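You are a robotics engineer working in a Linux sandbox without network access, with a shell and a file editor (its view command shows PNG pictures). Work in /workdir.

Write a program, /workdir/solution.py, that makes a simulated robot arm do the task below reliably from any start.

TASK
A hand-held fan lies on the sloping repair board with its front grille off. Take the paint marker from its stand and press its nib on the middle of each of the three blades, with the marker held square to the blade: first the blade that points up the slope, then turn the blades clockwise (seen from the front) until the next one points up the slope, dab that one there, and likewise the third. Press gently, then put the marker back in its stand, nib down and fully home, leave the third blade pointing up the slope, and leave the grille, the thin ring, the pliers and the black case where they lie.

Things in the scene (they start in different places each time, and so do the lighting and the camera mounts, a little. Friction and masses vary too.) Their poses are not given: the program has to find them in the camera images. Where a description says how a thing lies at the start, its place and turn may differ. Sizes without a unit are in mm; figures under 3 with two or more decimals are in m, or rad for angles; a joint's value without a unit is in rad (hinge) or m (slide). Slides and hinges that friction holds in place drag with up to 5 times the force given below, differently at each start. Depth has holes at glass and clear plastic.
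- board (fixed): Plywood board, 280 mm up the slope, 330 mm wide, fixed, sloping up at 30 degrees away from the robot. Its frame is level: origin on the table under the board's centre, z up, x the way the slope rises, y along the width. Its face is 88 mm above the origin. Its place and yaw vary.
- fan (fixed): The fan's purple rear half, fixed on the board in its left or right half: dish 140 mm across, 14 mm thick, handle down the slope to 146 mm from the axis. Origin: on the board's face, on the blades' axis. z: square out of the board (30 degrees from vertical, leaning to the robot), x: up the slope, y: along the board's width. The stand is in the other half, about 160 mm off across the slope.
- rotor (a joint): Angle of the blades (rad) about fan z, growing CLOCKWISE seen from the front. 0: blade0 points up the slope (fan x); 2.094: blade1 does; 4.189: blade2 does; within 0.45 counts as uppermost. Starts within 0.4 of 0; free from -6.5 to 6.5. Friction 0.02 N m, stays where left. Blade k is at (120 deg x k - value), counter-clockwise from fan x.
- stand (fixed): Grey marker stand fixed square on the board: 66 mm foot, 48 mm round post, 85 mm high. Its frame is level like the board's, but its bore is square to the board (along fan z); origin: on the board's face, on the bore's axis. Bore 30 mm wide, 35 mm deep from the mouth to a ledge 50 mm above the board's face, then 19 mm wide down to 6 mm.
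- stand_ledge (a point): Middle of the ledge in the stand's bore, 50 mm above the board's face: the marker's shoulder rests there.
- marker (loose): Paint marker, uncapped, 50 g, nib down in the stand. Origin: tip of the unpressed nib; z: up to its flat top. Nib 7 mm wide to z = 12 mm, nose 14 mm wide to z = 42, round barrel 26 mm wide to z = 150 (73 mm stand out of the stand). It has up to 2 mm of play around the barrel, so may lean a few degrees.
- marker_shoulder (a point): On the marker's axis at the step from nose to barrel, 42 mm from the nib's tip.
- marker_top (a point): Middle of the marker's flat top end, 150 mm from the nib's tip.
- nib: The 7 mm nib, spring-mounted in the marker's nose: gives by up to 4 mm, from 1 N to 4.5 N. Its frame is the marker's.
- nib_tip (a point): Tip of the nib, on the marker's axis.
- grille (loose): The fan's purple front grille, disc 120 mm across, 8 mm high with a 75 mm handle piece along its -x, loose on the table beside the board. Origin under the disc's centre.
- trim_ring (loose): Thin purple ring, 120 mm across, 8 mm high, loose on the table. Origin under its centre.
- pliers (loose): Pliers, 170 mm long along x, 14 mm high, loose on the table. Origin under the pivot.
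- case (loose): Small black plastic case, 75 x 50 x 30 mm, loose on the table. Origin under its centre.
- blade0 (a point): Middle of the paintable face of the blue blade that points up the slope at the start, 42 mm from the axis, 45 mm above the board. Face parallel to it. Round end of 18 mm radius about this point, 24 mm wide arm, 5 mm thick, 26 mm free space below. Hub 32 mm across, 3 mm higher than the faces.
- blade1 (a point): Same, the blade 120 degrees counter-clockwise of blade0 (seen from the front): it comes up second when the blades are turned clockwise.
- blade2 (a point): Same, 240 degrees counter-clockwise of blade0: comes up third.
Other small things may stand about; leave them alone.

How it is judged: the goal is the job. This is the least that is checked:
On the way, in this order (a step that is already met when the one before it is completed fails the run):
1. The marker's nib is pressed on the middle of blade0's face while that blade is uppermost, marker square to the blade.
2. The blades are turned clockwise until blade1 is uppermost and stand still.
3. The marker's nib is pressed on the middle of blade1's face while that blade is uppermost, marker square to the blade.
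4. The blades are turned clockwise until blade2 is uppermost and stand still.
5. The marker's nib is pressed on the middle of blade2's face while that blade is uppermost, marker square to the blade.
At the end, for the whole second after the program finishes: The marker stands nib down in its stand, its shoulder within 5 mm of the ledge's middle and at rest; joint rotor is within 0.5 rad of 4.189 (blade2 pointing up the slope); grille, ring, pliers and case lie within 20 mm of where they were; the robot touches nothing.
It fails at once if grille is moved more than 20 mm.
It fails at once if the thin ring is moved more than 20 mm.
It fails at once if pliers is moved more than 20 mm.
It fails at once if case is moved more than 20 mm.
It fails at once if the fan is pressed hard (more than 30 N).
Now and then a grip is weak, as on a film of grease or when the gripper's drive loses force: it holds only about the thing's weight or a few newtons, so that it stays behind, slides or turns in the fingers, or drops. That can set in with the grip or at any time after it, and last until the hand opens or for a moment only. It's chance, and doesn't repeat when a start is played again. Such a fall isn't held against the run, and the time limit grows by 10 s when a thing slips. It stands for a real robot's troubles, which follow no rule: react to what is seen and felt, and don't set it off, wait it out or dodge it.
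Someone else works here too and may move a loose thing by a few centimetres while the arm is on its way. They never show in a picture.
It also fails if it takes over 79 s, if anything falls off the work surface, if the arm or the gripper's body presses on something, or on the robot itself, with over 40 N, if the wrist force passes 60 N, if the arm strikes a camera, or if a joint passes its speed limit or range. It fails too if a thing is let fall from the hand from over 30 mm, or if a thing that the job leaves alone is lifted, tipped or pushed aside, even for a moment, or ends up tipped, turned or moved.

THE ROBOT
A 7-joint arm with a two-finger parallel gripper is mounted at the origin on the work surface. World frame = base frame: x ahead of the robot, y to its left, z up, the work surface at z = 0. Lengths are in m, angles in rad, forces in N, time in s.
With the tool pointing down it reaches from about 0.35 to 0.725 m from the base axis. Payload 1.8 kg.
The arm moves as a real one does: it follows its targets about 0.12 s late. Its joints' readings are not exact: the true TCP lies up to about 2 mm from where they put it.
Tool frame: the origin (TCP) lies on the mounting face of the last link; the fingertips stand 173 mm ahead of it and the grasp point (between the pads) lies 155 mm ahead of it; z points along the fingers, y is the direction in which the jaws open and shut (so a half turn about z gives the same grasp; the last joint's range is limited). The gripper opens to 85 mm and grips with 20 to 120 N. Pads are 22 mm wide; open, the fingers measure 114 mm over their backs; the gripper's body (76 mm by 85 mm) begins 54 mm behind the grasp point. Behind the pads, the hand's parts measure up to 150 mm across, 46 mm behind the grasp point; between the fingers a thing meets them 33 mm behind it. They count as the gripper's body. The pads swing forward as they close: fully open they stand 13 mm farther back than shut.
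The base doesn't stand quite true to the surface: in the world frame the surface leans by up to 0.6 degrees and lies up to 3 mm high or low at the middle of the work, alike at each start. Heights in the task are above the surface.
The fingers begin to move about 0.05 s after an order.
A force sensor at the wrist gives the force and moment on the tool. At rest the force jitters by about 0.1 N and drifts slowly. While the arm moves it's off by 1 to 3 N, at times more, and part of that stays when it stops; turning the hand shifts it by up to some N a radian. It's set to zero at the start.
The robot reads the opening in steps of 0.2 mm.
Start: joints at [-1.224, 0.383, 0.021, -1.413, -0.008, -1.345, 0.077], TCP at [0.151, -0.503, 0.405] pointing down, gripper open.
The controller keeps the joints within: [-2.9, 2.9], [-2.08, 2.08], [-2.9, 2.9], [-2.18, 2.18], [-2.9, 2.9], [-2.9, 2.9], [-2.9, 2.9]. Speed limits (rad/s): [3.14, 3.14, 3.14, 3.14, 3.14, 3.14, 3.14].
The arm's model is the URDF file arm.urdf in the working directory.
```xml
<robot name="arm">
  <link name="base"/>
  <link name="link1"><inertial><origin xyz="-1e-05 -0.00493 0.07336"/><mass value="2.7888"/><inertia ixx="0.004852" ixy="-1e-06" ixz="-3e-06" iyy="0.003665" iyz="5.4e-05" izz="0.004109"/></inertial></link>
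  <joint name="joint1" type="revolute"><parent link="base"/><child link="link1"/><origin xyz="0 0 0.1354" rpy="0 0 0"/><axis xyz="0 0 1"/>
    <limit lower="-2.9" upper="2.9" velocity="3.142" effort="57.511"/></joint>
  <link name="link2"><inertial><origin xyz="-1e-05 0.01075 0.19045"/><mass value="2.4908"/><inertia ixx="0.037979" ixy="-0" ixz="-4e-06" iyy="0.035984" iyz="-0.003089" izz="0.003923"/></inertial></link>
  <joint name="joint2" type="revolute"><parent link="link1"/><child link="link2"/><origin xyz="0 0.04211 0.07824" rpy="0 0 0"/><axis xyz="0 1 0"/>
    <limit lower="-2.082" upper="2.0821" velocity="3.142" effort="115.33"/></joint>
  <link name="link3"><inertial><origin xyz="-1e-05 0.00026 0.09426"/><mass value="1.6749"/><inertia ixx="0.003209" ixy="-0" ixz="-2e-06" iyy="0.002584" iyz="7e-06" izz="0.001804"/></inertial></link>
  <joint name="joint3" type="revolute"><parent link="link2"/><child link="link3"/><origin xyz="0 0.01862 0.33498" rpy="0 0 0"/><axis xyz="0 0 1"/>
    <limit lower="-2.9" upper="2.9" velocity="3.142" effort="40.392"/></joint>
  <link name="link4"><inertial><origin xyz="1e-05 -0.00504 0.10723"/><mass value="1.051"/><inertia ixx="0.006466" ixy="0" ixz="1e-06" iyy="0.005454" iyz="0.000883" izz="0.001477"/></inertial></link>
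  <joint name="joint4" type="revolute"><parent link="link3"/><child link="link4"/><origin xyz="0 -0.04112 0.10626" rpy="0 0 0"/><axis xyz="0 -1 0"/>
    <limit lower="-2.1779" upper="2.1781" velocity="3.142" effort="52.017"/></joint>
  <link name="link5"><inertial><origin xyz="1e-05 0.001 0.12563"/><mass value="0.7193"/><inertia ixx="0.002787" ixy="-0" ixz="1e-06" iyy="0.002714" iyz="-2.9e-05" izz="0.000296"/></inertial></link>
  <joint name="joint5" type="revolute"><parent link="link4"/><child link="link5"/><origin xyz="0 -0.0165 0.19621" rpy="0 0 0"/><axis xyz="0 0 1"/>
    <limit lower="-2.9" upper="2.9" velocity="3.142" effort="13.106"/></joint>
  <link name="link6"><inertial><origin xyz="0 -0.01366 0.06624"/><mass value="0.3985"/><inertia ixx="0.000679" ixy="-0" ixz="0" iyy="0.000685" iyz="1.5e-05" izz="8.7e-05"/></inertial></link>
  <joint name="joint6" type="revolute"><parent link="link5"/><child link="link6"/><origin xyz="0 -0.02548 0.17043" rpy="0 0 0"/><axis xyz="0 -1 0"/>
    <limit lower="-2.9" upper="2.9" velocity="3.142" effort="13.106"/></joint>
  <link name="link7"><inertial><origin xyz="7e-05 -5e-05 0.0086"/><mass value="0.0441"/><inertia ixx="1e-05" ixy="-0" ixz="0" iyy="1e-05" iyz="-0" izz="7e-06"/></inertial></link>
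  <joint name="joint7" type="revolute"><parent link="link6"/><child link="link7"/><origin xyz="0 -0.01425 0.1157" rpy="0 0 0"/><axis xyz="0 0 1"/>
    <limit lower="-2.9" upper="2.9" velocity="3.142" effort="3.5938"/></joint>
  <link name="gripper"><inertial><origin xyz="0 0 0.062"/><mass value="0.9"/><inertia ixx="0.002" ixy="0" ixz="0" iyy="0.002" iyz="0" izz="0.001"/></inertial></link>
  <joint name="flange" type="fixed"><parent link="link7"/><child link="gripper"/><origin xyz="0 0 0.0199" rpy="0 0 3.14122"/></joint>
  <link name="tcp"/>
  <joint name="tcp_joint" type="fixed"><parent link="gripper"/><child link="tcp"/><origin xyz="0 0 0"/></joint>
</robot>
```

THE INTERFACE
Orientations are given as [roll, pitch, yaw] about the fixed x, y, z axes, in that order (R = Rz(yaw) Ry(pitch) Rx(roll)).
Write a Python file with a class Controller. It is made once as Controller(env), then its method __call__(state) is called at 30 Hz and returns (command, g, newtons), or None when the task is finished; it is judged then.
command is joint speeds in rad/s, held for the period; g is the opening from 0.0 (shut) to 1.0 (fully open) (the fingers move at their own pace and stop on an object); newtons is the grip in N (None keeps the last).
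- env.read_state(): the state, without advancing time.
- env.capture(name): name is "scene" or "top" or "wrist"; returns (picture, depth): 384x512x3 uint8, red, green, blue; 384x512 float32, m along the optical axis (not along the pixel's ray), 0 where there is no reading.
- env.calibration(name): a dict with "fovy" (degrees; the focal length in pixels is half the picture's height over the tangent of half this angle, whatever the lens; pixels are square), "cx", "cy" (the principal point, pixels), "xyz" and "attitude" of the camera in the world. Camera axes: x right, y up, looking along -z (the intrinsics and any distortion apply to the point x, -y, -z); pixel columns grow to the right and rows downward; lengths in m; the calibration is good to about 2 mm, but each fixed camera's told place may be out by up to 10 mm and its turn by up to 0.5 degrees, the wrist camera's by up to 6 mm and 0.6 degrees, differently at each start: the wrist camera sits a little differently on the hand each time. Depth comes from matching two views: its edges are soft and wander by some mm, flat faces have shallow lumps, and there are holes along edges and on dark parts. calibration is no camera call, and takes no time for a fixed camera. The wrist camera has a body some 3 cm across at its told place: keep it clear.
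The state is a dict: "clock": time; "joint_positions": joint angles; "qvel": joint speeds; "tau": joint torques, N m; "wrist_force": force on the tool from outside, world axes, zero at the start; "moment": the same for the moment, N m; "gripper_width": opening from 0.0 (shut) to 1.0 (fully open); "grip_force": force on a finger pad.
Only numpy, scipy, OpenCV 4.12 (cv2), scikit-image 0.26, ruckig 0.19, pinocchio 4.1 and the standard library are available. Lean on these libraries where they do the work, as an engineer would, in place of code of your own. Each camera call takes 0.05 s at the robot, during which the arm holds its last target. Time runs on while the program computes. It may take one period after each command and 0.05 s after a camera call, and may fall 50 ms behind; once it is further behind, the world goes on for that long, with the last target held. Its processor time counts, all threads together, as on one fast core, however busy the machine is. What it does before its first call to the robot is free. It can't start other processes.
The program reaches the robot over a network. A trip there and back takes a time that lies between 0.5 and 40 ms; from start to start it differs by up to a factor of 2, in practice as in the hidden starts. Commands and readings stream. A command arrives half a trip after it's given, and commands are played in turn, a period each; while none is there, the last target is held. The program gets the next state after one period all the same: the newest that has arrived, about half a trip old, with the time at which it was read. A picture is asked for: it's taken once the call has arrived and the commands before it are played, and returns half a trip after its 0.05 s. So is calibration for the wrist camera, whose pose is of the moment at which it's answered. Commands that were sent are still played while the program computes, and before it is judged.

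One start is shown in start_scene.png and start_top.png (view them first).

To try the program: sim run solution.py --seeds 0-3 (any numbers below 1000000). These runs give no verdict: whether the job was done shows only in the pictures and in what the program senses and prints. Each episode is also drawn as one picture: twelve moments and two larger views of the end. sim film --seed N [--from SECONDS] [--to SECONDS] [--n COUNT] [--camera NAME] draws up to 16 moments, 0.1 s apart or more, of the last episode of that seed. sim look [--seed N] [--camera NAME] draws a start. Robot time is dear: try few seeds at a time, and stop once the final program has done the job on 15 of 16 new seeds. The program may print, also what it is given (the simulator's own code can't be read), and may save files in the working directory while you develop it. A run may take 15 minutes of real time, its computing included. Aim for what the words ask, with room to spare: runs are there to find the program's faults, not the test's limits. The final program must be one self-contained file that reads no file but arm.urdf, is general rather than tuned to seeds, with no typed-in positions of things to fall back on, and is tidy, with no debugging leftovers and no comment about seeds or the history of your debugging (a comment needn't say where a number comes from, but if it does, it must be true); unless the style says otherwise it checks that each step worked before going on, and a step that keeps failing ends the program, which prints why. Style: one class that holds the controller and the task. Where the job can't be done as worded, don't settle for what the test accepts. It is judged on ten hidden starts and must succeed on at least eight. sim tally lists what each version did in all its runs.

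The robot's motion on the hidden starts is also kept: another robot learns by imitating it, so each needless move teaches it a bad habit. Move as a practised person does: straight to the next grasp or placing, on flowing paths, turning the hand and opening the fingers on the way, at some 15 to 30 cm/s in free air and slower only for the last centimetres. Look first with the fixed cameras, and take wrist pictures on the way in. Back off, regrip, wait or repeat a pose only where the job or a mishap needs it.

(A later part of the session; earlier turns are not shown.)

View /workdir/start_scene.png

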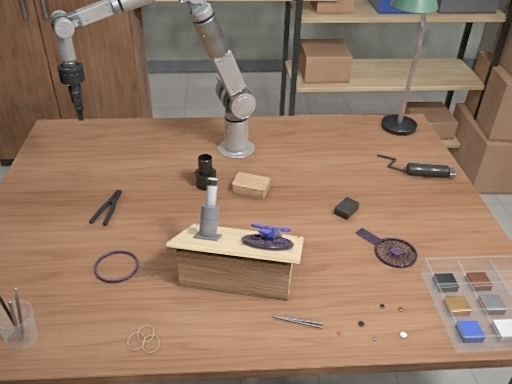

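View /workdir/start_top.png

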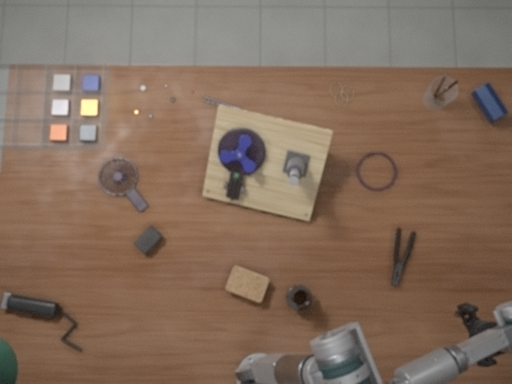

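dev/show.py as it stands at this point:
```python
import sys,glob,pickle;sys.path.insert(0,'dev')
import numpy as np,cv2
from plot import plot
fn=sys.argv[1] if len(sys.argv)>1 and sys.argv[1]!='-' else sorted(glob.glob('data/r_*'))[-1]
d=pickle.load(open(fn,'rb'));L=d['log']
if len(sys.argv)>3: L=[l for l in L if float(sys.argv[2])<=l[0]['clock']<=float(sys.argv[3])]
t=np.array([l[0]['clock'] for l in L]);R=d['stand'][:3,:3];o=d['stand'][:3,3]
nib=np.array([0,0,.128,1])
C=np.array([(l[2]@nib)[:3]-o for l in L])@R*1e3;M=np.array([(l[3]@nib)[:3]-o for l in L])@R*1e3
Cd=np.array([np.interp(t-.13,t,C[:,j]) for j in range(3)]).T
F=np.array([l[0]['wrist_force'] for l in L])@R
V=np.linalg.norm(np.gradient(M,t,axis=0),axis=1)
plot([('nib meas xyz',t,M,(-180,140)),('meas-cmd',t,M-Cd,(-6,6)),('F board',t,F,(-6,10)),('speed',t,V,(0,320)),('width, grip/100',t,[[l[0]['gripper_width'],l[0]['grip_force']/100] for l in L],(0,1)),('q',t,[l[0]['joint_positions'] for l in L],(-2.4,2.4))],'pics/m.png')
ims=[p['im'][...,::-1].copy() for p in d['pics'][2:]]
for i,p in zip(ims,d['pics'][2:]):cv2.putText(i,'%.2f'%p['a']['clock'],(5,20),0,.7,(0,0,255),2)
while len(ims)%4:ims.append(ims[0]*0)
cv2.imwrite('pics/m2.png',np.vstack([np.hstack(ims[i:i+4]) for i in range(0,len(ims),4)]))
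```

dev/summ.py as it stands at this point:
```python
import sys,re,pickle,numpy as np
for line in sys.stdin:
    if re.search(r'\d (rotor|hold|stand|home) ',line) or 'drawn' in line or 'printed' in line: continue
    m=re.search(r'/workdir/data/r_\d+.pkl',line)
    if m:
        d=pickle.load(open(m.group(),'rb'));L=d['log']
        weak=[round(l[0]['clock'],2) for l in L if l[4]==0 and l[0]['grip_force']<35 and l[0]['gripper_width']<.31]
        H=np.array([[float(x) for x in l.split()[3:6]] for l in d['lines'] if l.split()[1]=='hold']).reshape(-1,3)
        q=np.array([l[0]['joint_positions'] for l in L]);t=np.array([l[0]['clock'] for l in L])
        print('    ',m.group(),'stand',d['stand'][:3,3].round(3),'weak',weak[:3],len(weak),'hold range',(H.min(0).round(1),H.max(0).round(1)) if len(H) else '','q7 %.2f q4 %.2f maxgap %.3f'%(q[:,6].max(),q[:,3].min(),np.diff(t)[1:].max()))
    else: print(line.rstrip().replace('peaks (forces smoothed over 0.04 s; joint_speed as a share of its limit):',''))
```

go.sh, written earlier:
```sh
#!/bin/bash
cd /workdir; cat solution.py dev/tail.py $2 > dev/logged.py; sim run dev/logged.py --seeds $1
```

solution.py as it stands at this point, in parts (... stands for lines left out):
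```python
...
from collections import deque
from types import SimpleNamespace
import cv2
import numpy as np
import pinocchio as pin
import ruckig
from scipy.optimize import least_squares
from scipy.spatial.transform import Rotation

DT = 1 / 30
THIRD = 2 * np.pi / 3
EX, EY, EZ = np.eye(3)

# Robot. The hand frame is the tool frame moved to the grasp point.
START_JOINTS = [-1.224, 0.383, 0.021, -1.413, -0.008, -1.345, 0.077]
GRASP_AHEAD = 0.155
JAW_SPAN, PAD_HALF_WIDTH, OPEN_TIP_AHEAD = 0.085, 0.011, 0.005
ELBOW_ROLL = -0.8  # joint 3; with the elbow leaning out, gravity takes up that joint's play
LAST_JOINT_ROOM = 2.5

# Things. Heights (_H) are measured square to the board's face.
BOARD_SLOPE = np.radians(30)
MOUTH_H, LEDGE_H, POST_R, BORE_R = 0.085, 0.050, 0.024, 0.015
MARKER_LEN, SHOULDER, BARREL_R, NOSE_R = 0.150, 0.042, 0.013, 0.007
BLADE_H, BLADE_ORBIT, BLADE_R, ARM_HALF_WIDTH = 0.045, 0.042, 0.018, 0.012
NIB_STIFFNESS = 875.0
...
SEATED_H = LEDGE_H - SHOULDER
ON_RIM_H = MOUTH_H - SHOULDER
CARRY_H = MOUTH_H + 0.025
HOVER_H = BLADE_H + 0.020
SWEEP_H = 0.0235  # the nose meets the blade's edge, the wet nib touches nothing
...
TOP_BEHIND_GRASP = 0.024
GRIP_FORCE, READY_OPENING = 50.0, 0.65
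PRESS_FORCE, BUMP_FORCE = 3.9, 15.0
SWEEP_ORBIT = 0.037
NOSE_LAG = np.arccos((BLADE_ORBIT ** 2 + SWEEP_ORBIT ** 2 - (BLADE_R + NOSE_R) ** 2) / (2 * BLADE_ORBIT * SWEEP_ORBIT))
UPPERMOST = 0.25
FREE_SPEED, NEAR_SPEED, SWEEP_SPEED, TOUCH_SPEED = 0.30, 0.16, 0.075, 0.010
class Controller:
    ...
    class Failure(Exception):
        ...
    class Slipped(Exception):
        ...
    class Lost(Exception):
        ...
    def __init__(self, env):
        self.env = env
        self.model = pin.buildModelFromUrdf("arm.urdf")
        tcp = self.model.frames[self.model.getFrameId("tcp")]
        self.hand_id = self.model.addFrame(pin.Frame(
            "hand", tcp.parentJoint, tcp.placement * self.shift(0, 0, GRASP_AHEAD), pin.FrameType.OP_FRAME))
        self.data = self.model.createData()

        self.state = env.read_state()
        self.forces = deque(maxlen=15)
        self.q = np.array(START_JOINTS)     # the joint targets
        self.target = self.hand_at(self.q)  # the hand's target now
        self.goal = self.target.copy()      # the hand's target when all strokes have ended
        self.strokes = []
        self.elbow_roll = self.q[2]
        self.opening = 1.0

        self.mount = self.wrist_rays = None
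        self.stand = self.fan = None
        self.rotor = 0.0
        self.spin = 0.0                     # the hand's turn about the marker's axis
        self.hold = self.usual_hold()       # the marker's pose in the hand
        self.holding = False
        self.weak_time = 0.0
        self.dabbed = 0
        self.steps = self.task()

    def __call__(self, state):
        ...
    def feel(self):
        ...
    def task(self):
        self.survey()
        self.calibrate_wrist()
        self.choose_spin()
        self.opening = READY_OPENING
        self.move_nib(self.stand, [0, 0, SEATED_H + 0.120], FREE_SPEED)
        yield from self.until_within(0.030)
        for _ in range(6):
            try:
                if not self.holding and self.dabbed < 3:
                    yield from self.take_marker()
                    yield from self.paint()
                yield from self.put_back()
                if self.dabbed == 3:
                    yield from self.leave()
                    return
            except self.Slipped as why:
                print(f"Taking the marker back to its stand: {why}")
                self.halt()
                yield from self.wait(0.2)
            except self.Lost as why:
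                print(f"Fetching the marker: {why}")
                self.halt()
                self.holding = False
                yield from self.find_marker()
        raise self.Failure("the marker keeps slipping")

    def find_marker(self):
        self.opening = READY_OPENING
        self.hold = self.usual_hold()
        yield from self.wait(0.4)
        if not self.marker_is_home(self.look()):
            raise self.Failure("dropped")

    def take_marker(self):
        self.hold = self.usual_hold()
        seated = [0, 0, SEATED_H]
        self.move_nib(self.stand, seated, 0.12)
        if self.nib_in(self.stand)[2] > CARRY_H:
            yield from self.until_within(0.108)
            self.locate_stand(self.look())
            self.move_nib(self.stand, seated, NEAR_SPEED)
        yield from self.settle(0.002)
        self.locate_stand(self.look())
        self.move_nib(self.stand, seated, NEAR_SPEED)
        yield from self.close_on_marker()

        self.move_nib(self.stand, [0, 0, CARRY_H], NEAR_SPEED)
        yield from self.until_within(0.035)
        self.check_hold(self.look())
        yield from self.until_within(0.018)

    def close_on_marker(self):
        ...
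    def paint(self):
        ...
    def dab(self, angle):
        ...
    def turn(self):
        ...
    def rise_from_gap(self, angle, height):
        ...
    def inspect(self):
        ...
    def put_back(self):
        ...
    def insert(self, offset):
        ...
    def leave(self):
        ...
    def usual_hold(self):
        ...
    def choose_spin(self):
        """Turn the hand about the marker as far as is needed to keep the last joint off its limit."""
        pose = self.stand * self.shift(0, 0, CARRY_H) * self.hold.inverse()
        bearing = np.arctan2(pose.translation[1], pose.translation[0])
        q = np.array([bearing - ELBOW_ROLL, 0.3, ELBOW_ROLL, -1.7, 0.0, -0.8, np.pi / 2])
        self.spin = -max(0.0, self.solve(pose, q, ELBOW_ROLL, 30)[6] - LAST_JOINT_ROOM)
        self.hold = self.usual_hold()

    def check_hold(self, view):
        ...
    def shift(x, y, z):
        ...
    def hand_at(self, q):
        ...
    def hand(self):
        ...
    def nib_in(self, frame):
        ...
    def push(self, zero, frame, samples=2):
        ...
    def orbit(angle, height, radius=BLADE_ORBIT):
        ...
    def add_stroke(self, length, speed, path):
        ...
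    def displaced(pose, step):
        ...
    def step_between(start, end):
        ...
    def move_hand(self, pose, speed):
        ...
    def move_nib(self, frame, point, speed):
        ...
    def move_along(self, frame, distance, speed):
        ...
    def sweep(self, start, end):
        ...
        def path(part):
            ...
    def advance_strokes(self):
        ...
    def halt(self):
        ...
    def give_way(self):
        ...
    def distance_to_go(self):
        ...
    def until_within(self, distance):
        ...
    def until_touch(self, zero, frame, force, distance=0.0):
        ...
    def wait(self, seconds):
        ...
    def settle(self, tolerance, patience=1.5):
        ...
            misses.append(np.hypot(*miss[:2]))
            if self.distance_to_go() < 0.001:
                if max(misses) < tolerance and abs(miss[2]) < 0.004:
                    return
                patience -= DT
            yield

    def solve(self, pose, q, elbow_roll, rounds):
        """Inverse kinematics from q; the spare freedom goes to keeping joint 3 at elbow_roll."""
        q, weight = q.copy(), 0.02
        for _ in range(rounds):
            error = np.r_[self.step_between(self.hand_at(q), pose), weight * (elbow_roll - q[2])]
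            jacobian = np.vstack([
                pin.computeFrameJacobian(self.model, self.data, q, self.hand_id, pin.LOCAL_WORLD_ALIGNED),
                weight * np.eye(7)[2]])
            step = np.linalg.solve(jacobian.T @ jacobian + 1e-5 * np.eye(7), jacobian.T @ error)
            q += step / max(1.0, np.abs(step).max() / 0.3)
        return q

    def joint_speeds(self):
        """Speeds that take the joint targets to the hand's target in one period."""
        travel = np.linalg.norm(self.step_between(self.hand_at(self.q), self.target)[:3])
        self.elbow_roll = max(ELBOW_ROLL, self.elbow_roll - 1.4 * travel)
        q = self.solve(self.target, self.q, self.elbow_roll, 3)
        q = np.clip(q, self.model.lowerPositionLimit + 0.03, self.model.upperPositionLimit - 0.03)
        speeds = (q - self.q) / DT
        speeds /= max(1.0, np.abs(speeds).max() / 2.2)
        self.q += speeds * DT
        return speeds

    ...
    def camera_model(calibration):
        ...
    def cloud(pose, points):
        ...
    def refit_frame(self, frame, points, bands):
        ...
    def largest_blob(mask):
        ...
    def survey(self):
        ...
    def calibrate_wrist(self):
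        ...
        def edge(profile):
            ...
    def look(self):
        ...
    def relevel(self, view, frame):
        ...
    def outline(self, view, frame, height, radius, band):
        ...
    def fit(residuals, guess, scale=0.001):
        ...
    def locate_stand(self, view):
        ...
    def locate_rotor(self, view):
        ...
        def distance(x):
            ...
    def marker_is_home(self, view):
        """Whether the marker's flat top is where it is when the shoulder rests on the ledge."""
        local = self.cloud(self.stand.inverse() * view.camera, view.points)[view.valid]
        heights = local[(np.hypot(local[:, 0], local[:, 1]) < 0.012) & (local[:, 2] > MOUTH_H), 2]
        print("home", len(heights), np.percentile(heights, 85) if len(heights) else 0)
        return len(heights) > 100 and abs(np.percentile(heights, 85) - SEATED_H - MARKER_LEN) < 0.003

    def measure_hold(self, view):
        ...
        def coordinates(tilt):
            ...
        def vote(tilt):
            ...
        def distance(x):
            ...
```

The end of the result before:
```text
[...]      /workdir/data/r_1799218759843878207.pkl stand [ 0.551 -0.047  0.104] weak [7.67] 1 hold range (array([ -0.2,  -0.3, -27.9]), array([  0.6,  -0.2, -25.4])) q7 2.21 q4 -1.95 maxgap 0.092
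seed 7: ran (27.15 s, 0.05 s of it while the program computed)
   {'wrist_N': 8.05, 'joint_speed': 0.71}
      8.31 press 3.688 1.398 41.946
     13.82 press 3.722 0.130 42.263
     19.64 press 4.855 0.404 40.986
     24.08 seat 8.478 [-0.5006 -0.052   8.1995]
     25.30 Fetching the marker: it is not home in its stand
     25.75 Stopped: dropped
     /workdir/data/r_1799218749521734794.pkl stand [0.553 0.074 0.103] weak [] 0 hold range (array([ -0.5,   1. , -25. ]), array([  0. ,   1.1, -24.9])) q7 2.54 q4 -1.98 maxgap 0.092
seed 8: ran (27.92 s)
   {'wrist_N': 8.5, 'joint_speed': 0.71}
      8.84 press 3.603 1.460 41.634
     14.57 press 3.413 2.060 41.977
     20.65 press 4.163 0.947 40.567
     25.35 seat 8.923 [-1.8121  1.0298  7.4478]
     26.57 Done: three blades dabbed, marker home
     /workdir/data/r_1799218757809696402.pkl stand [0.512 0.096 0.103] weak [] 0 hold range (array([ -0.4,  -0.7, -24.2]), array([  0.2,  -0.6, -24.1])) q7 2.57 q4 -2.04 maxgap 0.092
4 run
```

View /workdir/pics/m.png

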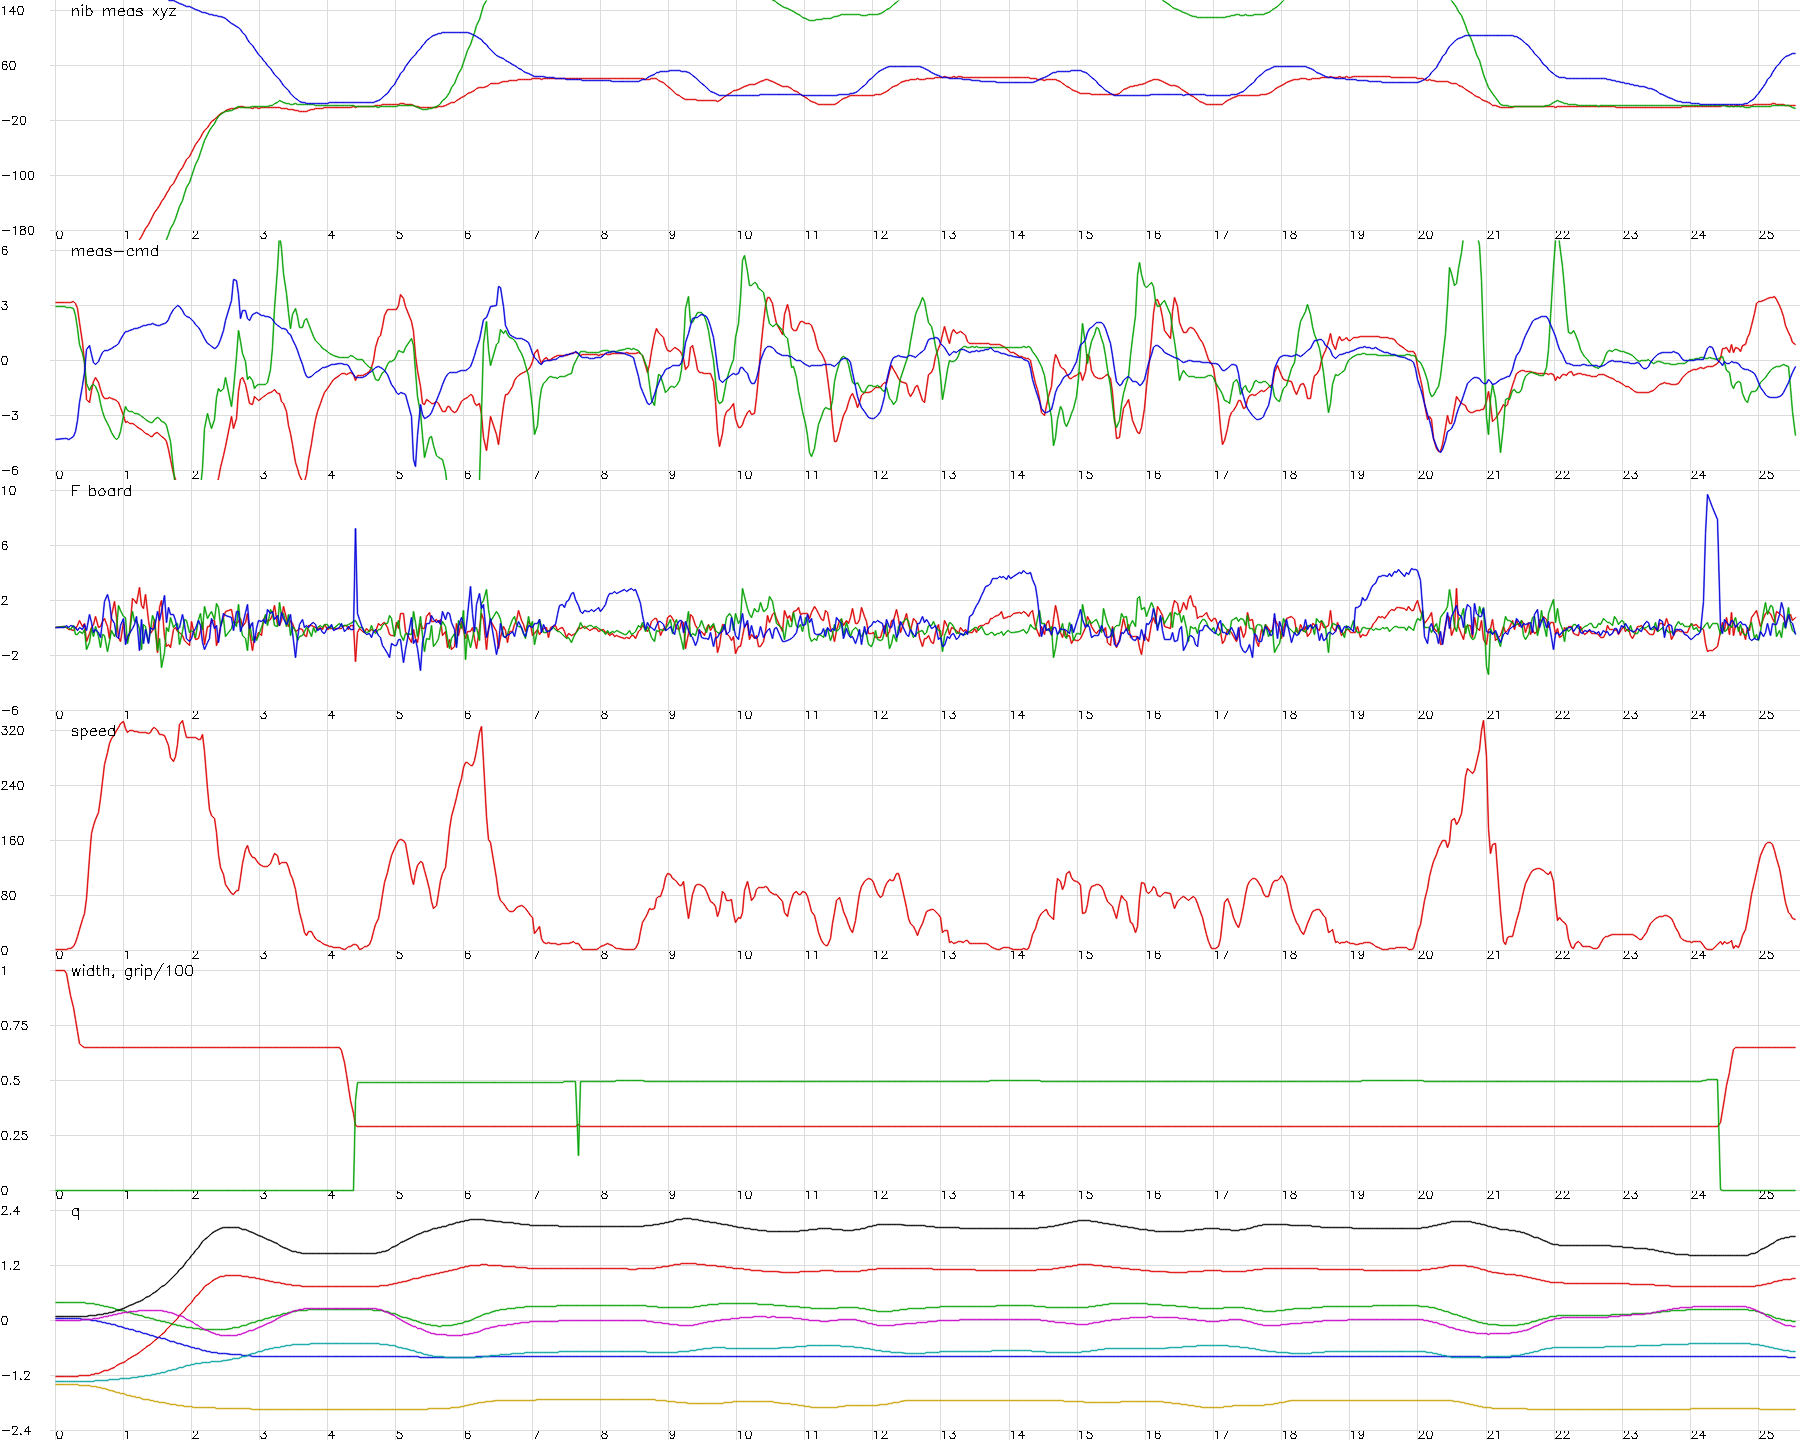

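```bash
cd /workdir; python3 dev/show.py data/r_1799218749521734794.pkl; cp pics/m2.png pics/m3.png; python3 - <<'E'
import pickle,cv2
d=pickle.load(open('/workdir/data/r_1799218749521734794.pkl','rb'));print('\n'.join(d['lines'][-8:]))
im=cv2.imread('/workdir/pics/m3.png');cv2.imwrite('/workdir/pics/m3.png',im[-768:])
E
python3 dev/show.py data/r_1799218757809696402.pkl
```

View /workdir/pics/m3.png

View /workdir/pics/m.png

```text
 19.64 press 4.855 0.404 40.986
 21.07 hold 1905 -0.089 1.054 -24.901 0.182
 24.08 hold 1769 -0.036 1.037 -25.015 0.176
 24.08 seat 8.478 [-0.5006 -0.052   8.1995]
 25.30 home 3809 0.272
 25.30 Fetching the marker: it is not home in its stand
 25.75 home 3302 0.274
 25.75 Stopped: dropped
```

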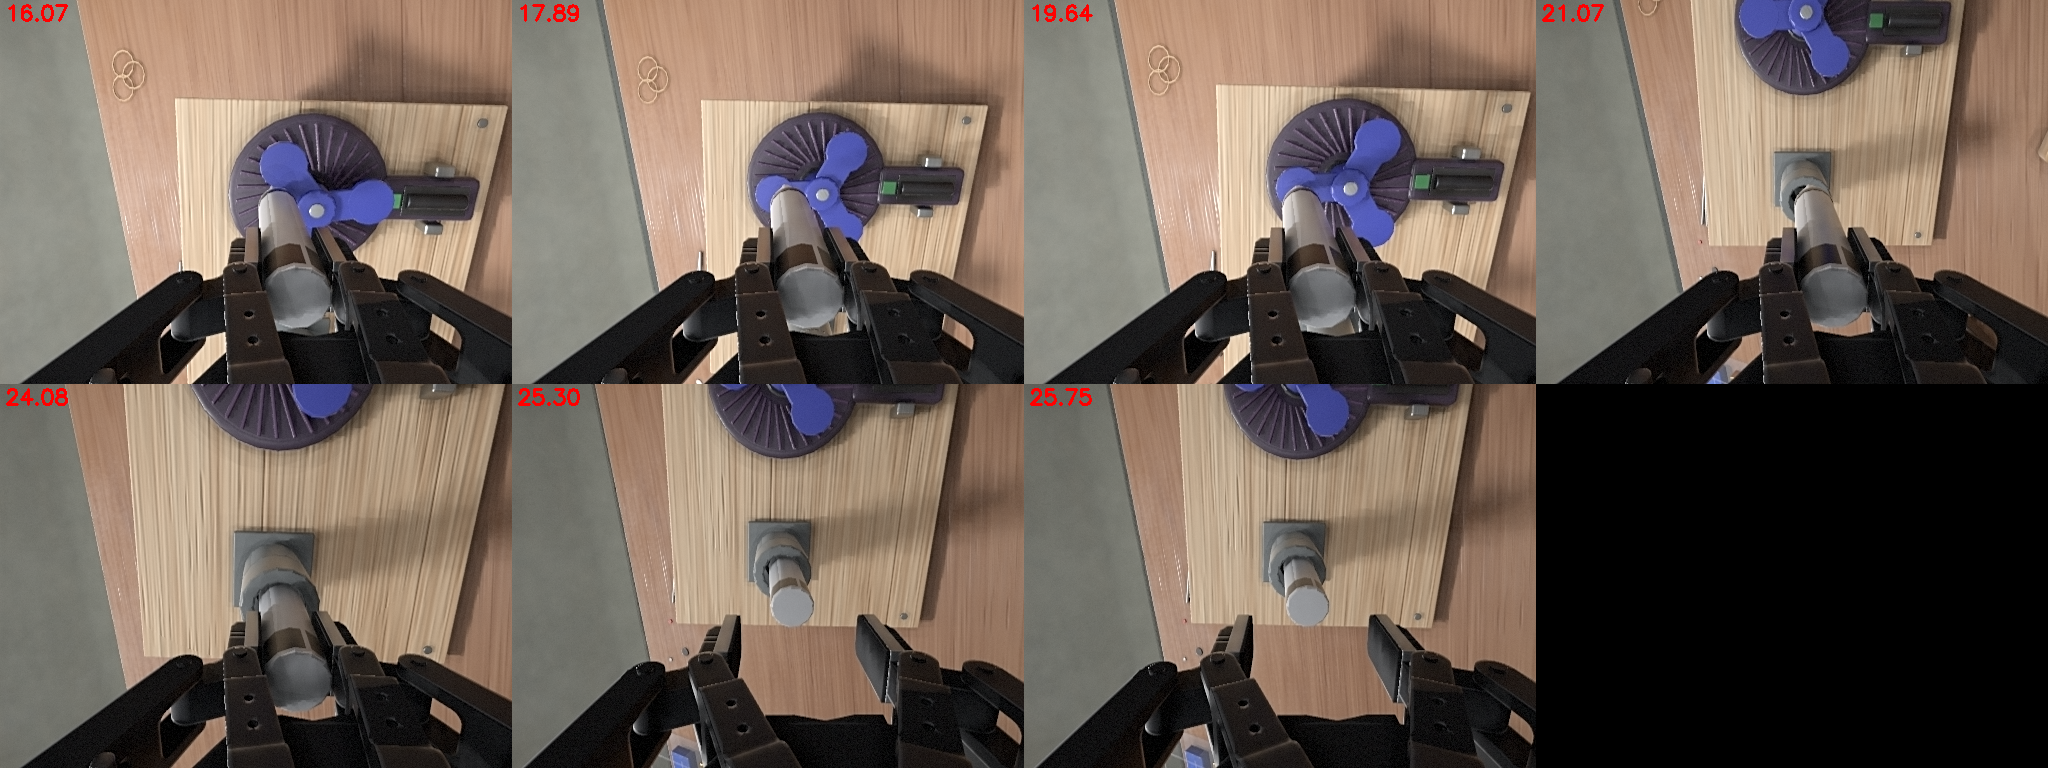

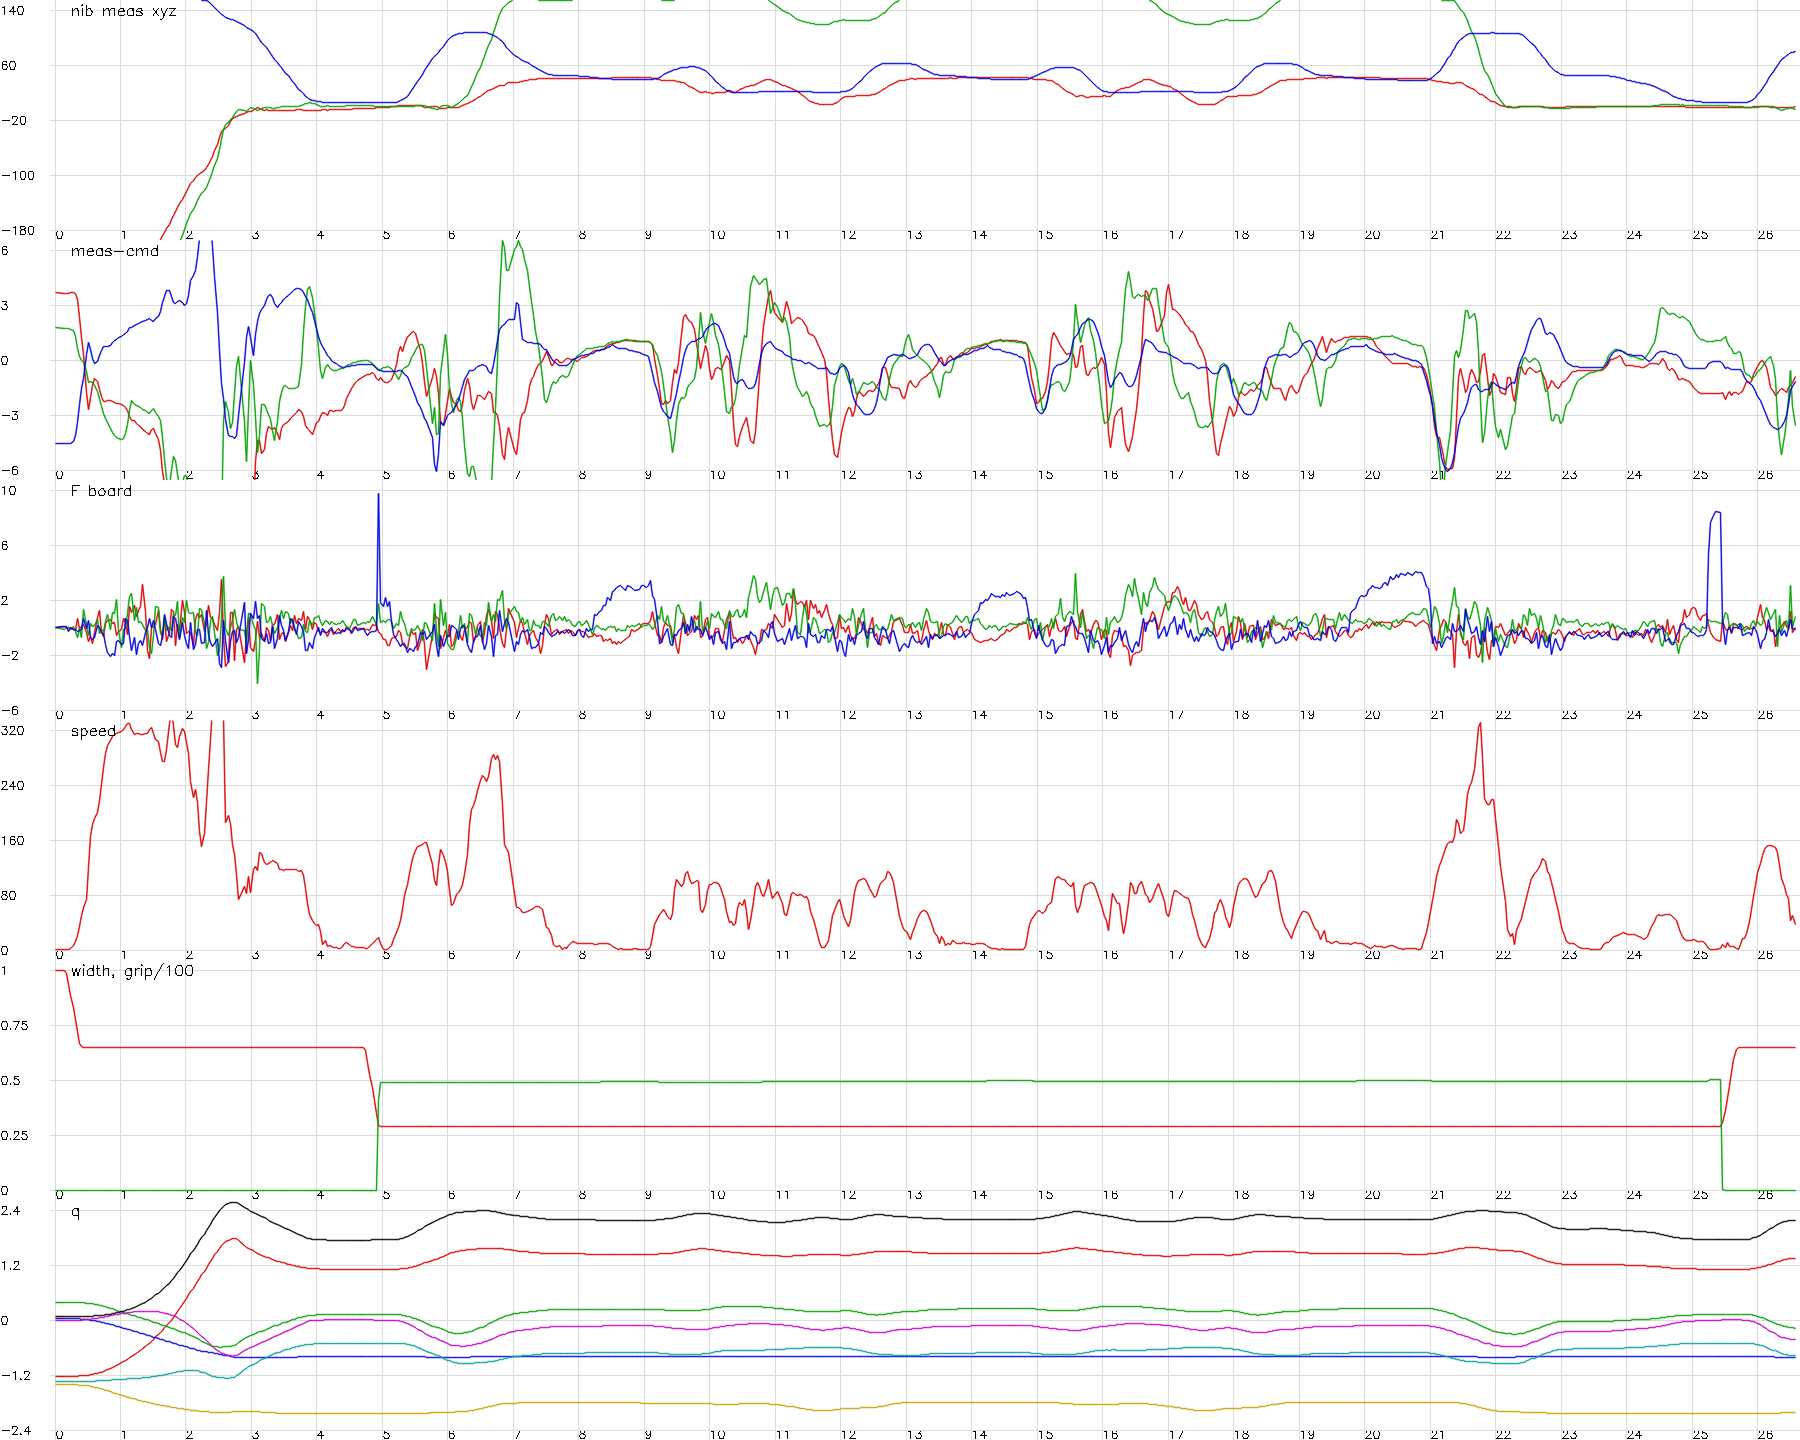

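```bash
cd /workdir; python3 - <<'E'
s=open('solution.py').read()
def rep(a,b):
    global s
    assert a in s,a
    s=s.replace(a,b)
rep("& (local[:, 2] > MOUTH_H), 2]","& (np.abs(local[:, 2] - 0.15) < 0.05), 2]")
rep("        self.elbow_roll = self.q[2]\n","        self.lean = 0.0                     # share of the elbow's roll taken up so far\n")
rep('''        self.elbow_roll = max(ELBOW_ROLL, self.elbow_roll - 1.4 * travel)
        q = self.solve(self.target, self.q, self.elbow_roll, 3)
''','''        self.lean = min(1.0, self.lean + 1.8 * travel)
        q = self.solve(self.target, self.q, 3, self.lean)
''')
rep('''    def solve(self, pose, q, elbow_roll, rounds):
        """Inverse kinematics from q; the spare freedom goes to keeping joint 3 at elbow_roll."""
        q, weight = q.copy(), 0.02
''','''    def solve(self, pose, q, rounds, lean=1.0):
        """Inverse kinematics from q. The spare freedom rolls the elbow out, less so near the base."""
        reach = np.hypot(*pose.act(-WRIST_BEHIND * EZ)[:2])
        elbow_roll = (1 - lean) * START_JOINTS[2] + lean * max(ELBOW_ROLL, -2.2 * reach)
        q, weight = q.copy(), 0.02
''')
rep("GRASP_AHEAD = 0.155","GRASP_AHEAD, WRIST_BEHIND = 0.155, 0.29")
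a=s.index('        pose = self.stand * self.shift(0, 0, CARRY_H)');b=s.index('        self.hold = self.usual_hold()\n\n    def check_hold')
s=s[:a]+'''        last = [self.posture(frame * self.shift(0, 0, CARRY_H) * self.hold.inverse())[6]
                for frame in (self.stand, self.fan)]
        self.spin = -max(0.0, max(last) - LAST_JOINT_ROOM)
'''+s[b:]
rep('''    def joint_speeds(self):''','''    def posture(self, pose):
        """The joints with which the arm would reach a pose."""
        bearing = np.arctan2(pose.translation[1], pose.translation[0])
        return self.solve(pose, np.array([bearing - ELBOW_ROLL, 0.3, ELBOW_ROLL, -1.7, 0.0, -0.8, np.pi / 2]), 30)

    def joint_speeds(self):''')
rep("SEATED_H + 0.120]","SEATED_H + 0.110]");rep("until_within(0.108)","until_within(0.098)")
rep("if self.nib_in(self.stand)[2] > CARRY_H:\n            yield from self.until_within(0.098)","if self.distance_to_go() > 0.1:\n            yield from self.until_within(0.098)")
open('solution.py','w').write(s)
E
cat > dev/drop.py <<'E'

_L = Controller
class Controller(_L):
    """Development only: lets the marker go at a random moment and photographs the result."""
    def __init__(s, env):
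        super().__init__(env); s.when=np.random.default_rng().choice([5.9,6.3,7.0,9.3,10.5,12.0]); s.n=0
    def __call__(s, st):
        if st['clock']<s.when: return super().__call__(st)
        s.n+=1; s.state=st
        if s.n in (30,60,90):
            for n in ('top','scene'): s.env.capture(n)
            s.look()
        if s.n==90: print('dropped at',s.when); s.dump(); return None
        return np.zeros(7),0.33 if s.n<20 else 0.0,20
E
dev/go.sh 9-14 dev/drop.py | python3 dev/summ.py
cat > dev/v5.py <<'E'
import glob,pickle,cv2,numpy as np,sys
T=[]
for fn in sorted(glob.glob('data/r_*'))[-int(sys.argv[1]):]:
    d=pickle.load(open(fn,'rb'));P=[p['im'][...,::-1].copy() for p in d['pics'] if p['n']=='top'];S=[p['im'][...,::-1].copy() for p in d['pics'] if p['n']=='scene']
    cv2.putText(P[1],d['lines'][-1],(5,20),0,.6,(0,0,255),2);T.append(np.hstack([P[1],P[-1],S[-1]]))
cv2.imwrite('pics/m.png',np.vstack(T))
E
python3 dev/v5.py 6
```

View /workdir/pics/m.png

```text
seed 9: ran (11.73 s)
   {'wrist_N': 2.3, 'joint_speed': 0.35}
     10.28 dropped at 7.000
     /workdir/data/r_1799218904510632388.pkl stand [ 0.587 -0.143  0.106] weak [] 0 hold range (array([  0. ,  -1.1, -23.9]), array([  0.1,  -1.1, -23.9])) q7 1.33 q4 -1.76 maxgap 0.083
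seed 10: ran (10.63 s, 0.05 s of it while the program computed)
   {'wrist_N': 1.83, 'joint_speed': 0.41}
      9.18 dropped at 5.900
     /workdir/data/r_1799218900933094207.pkl stand [0.693 0.102 0.104] weak [] 0 hold range (array([  0.1,  -0.5, -24.6]), array([  0.1,  -0.5, -24.6])) q7 2.03 q4 -1.80 maxgap 0.092
seed 11: ran (11.73 s)
   {'wrist_N': 1.63, 'joint_speed': 0.65}
     10.28 dropped at 7.000
     /workdir/data/r_1799218909391213071.pkl stand [ 0.499 -0.126  0.103] weak [] 0 hold range (array([  0. ,  -1.8, -24.7]), array([  0.1,  -1.7, -24.7])) q7 2.23 q4 -2.07 maxgap 0.092
seed 12: ran (10.64 s)
   {'wrist_N': 3.62, 'joint_speed': 0.6}
      9.19 dropped at 5.900
     /workdir/data/r_1799218891870039521.pkl stand [0.527 0.151 0.102] weak [] 0 hold range (array([ -0.2,  -1.2, -25.8]), array([ -0.2,  -1.2, -25.8])) q7 2.53 q4 -2.05 maxgap 0.092
seed 13: ran (10.64 s)
   {'wrist_N': 1.86, 'joint_speed': 0.39}
      9.19 dropped at 5.900
     /workdir/data/r_1799218952165913427.pkl stand [0.704 0.117 0.104] weak [] 0 hold range (array([  0. ,  -0.7, -24.2]), array([  0. ,  -0.7, -24.2])) q7 1.91 q4 -1.76 maxgap 0.092
seed 14: ran (16.76 s)
   {'wrist_N': 3.05, 'joint_speed': 0.37}
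      7.41 press 3.670 0.446 42.032
     15.30 dropped at 12.000
     /workdir/data/r_1799218975568858139.pkl stand [ 0.578 -0.179  0.107] weak [] 0 hold range (array([ -0.4,  -0.6, -24.1]), array([  0.1,  -0.6, -24.1])) q7 1.27 q4 -1.88 maxgap 0.092
6 run
```

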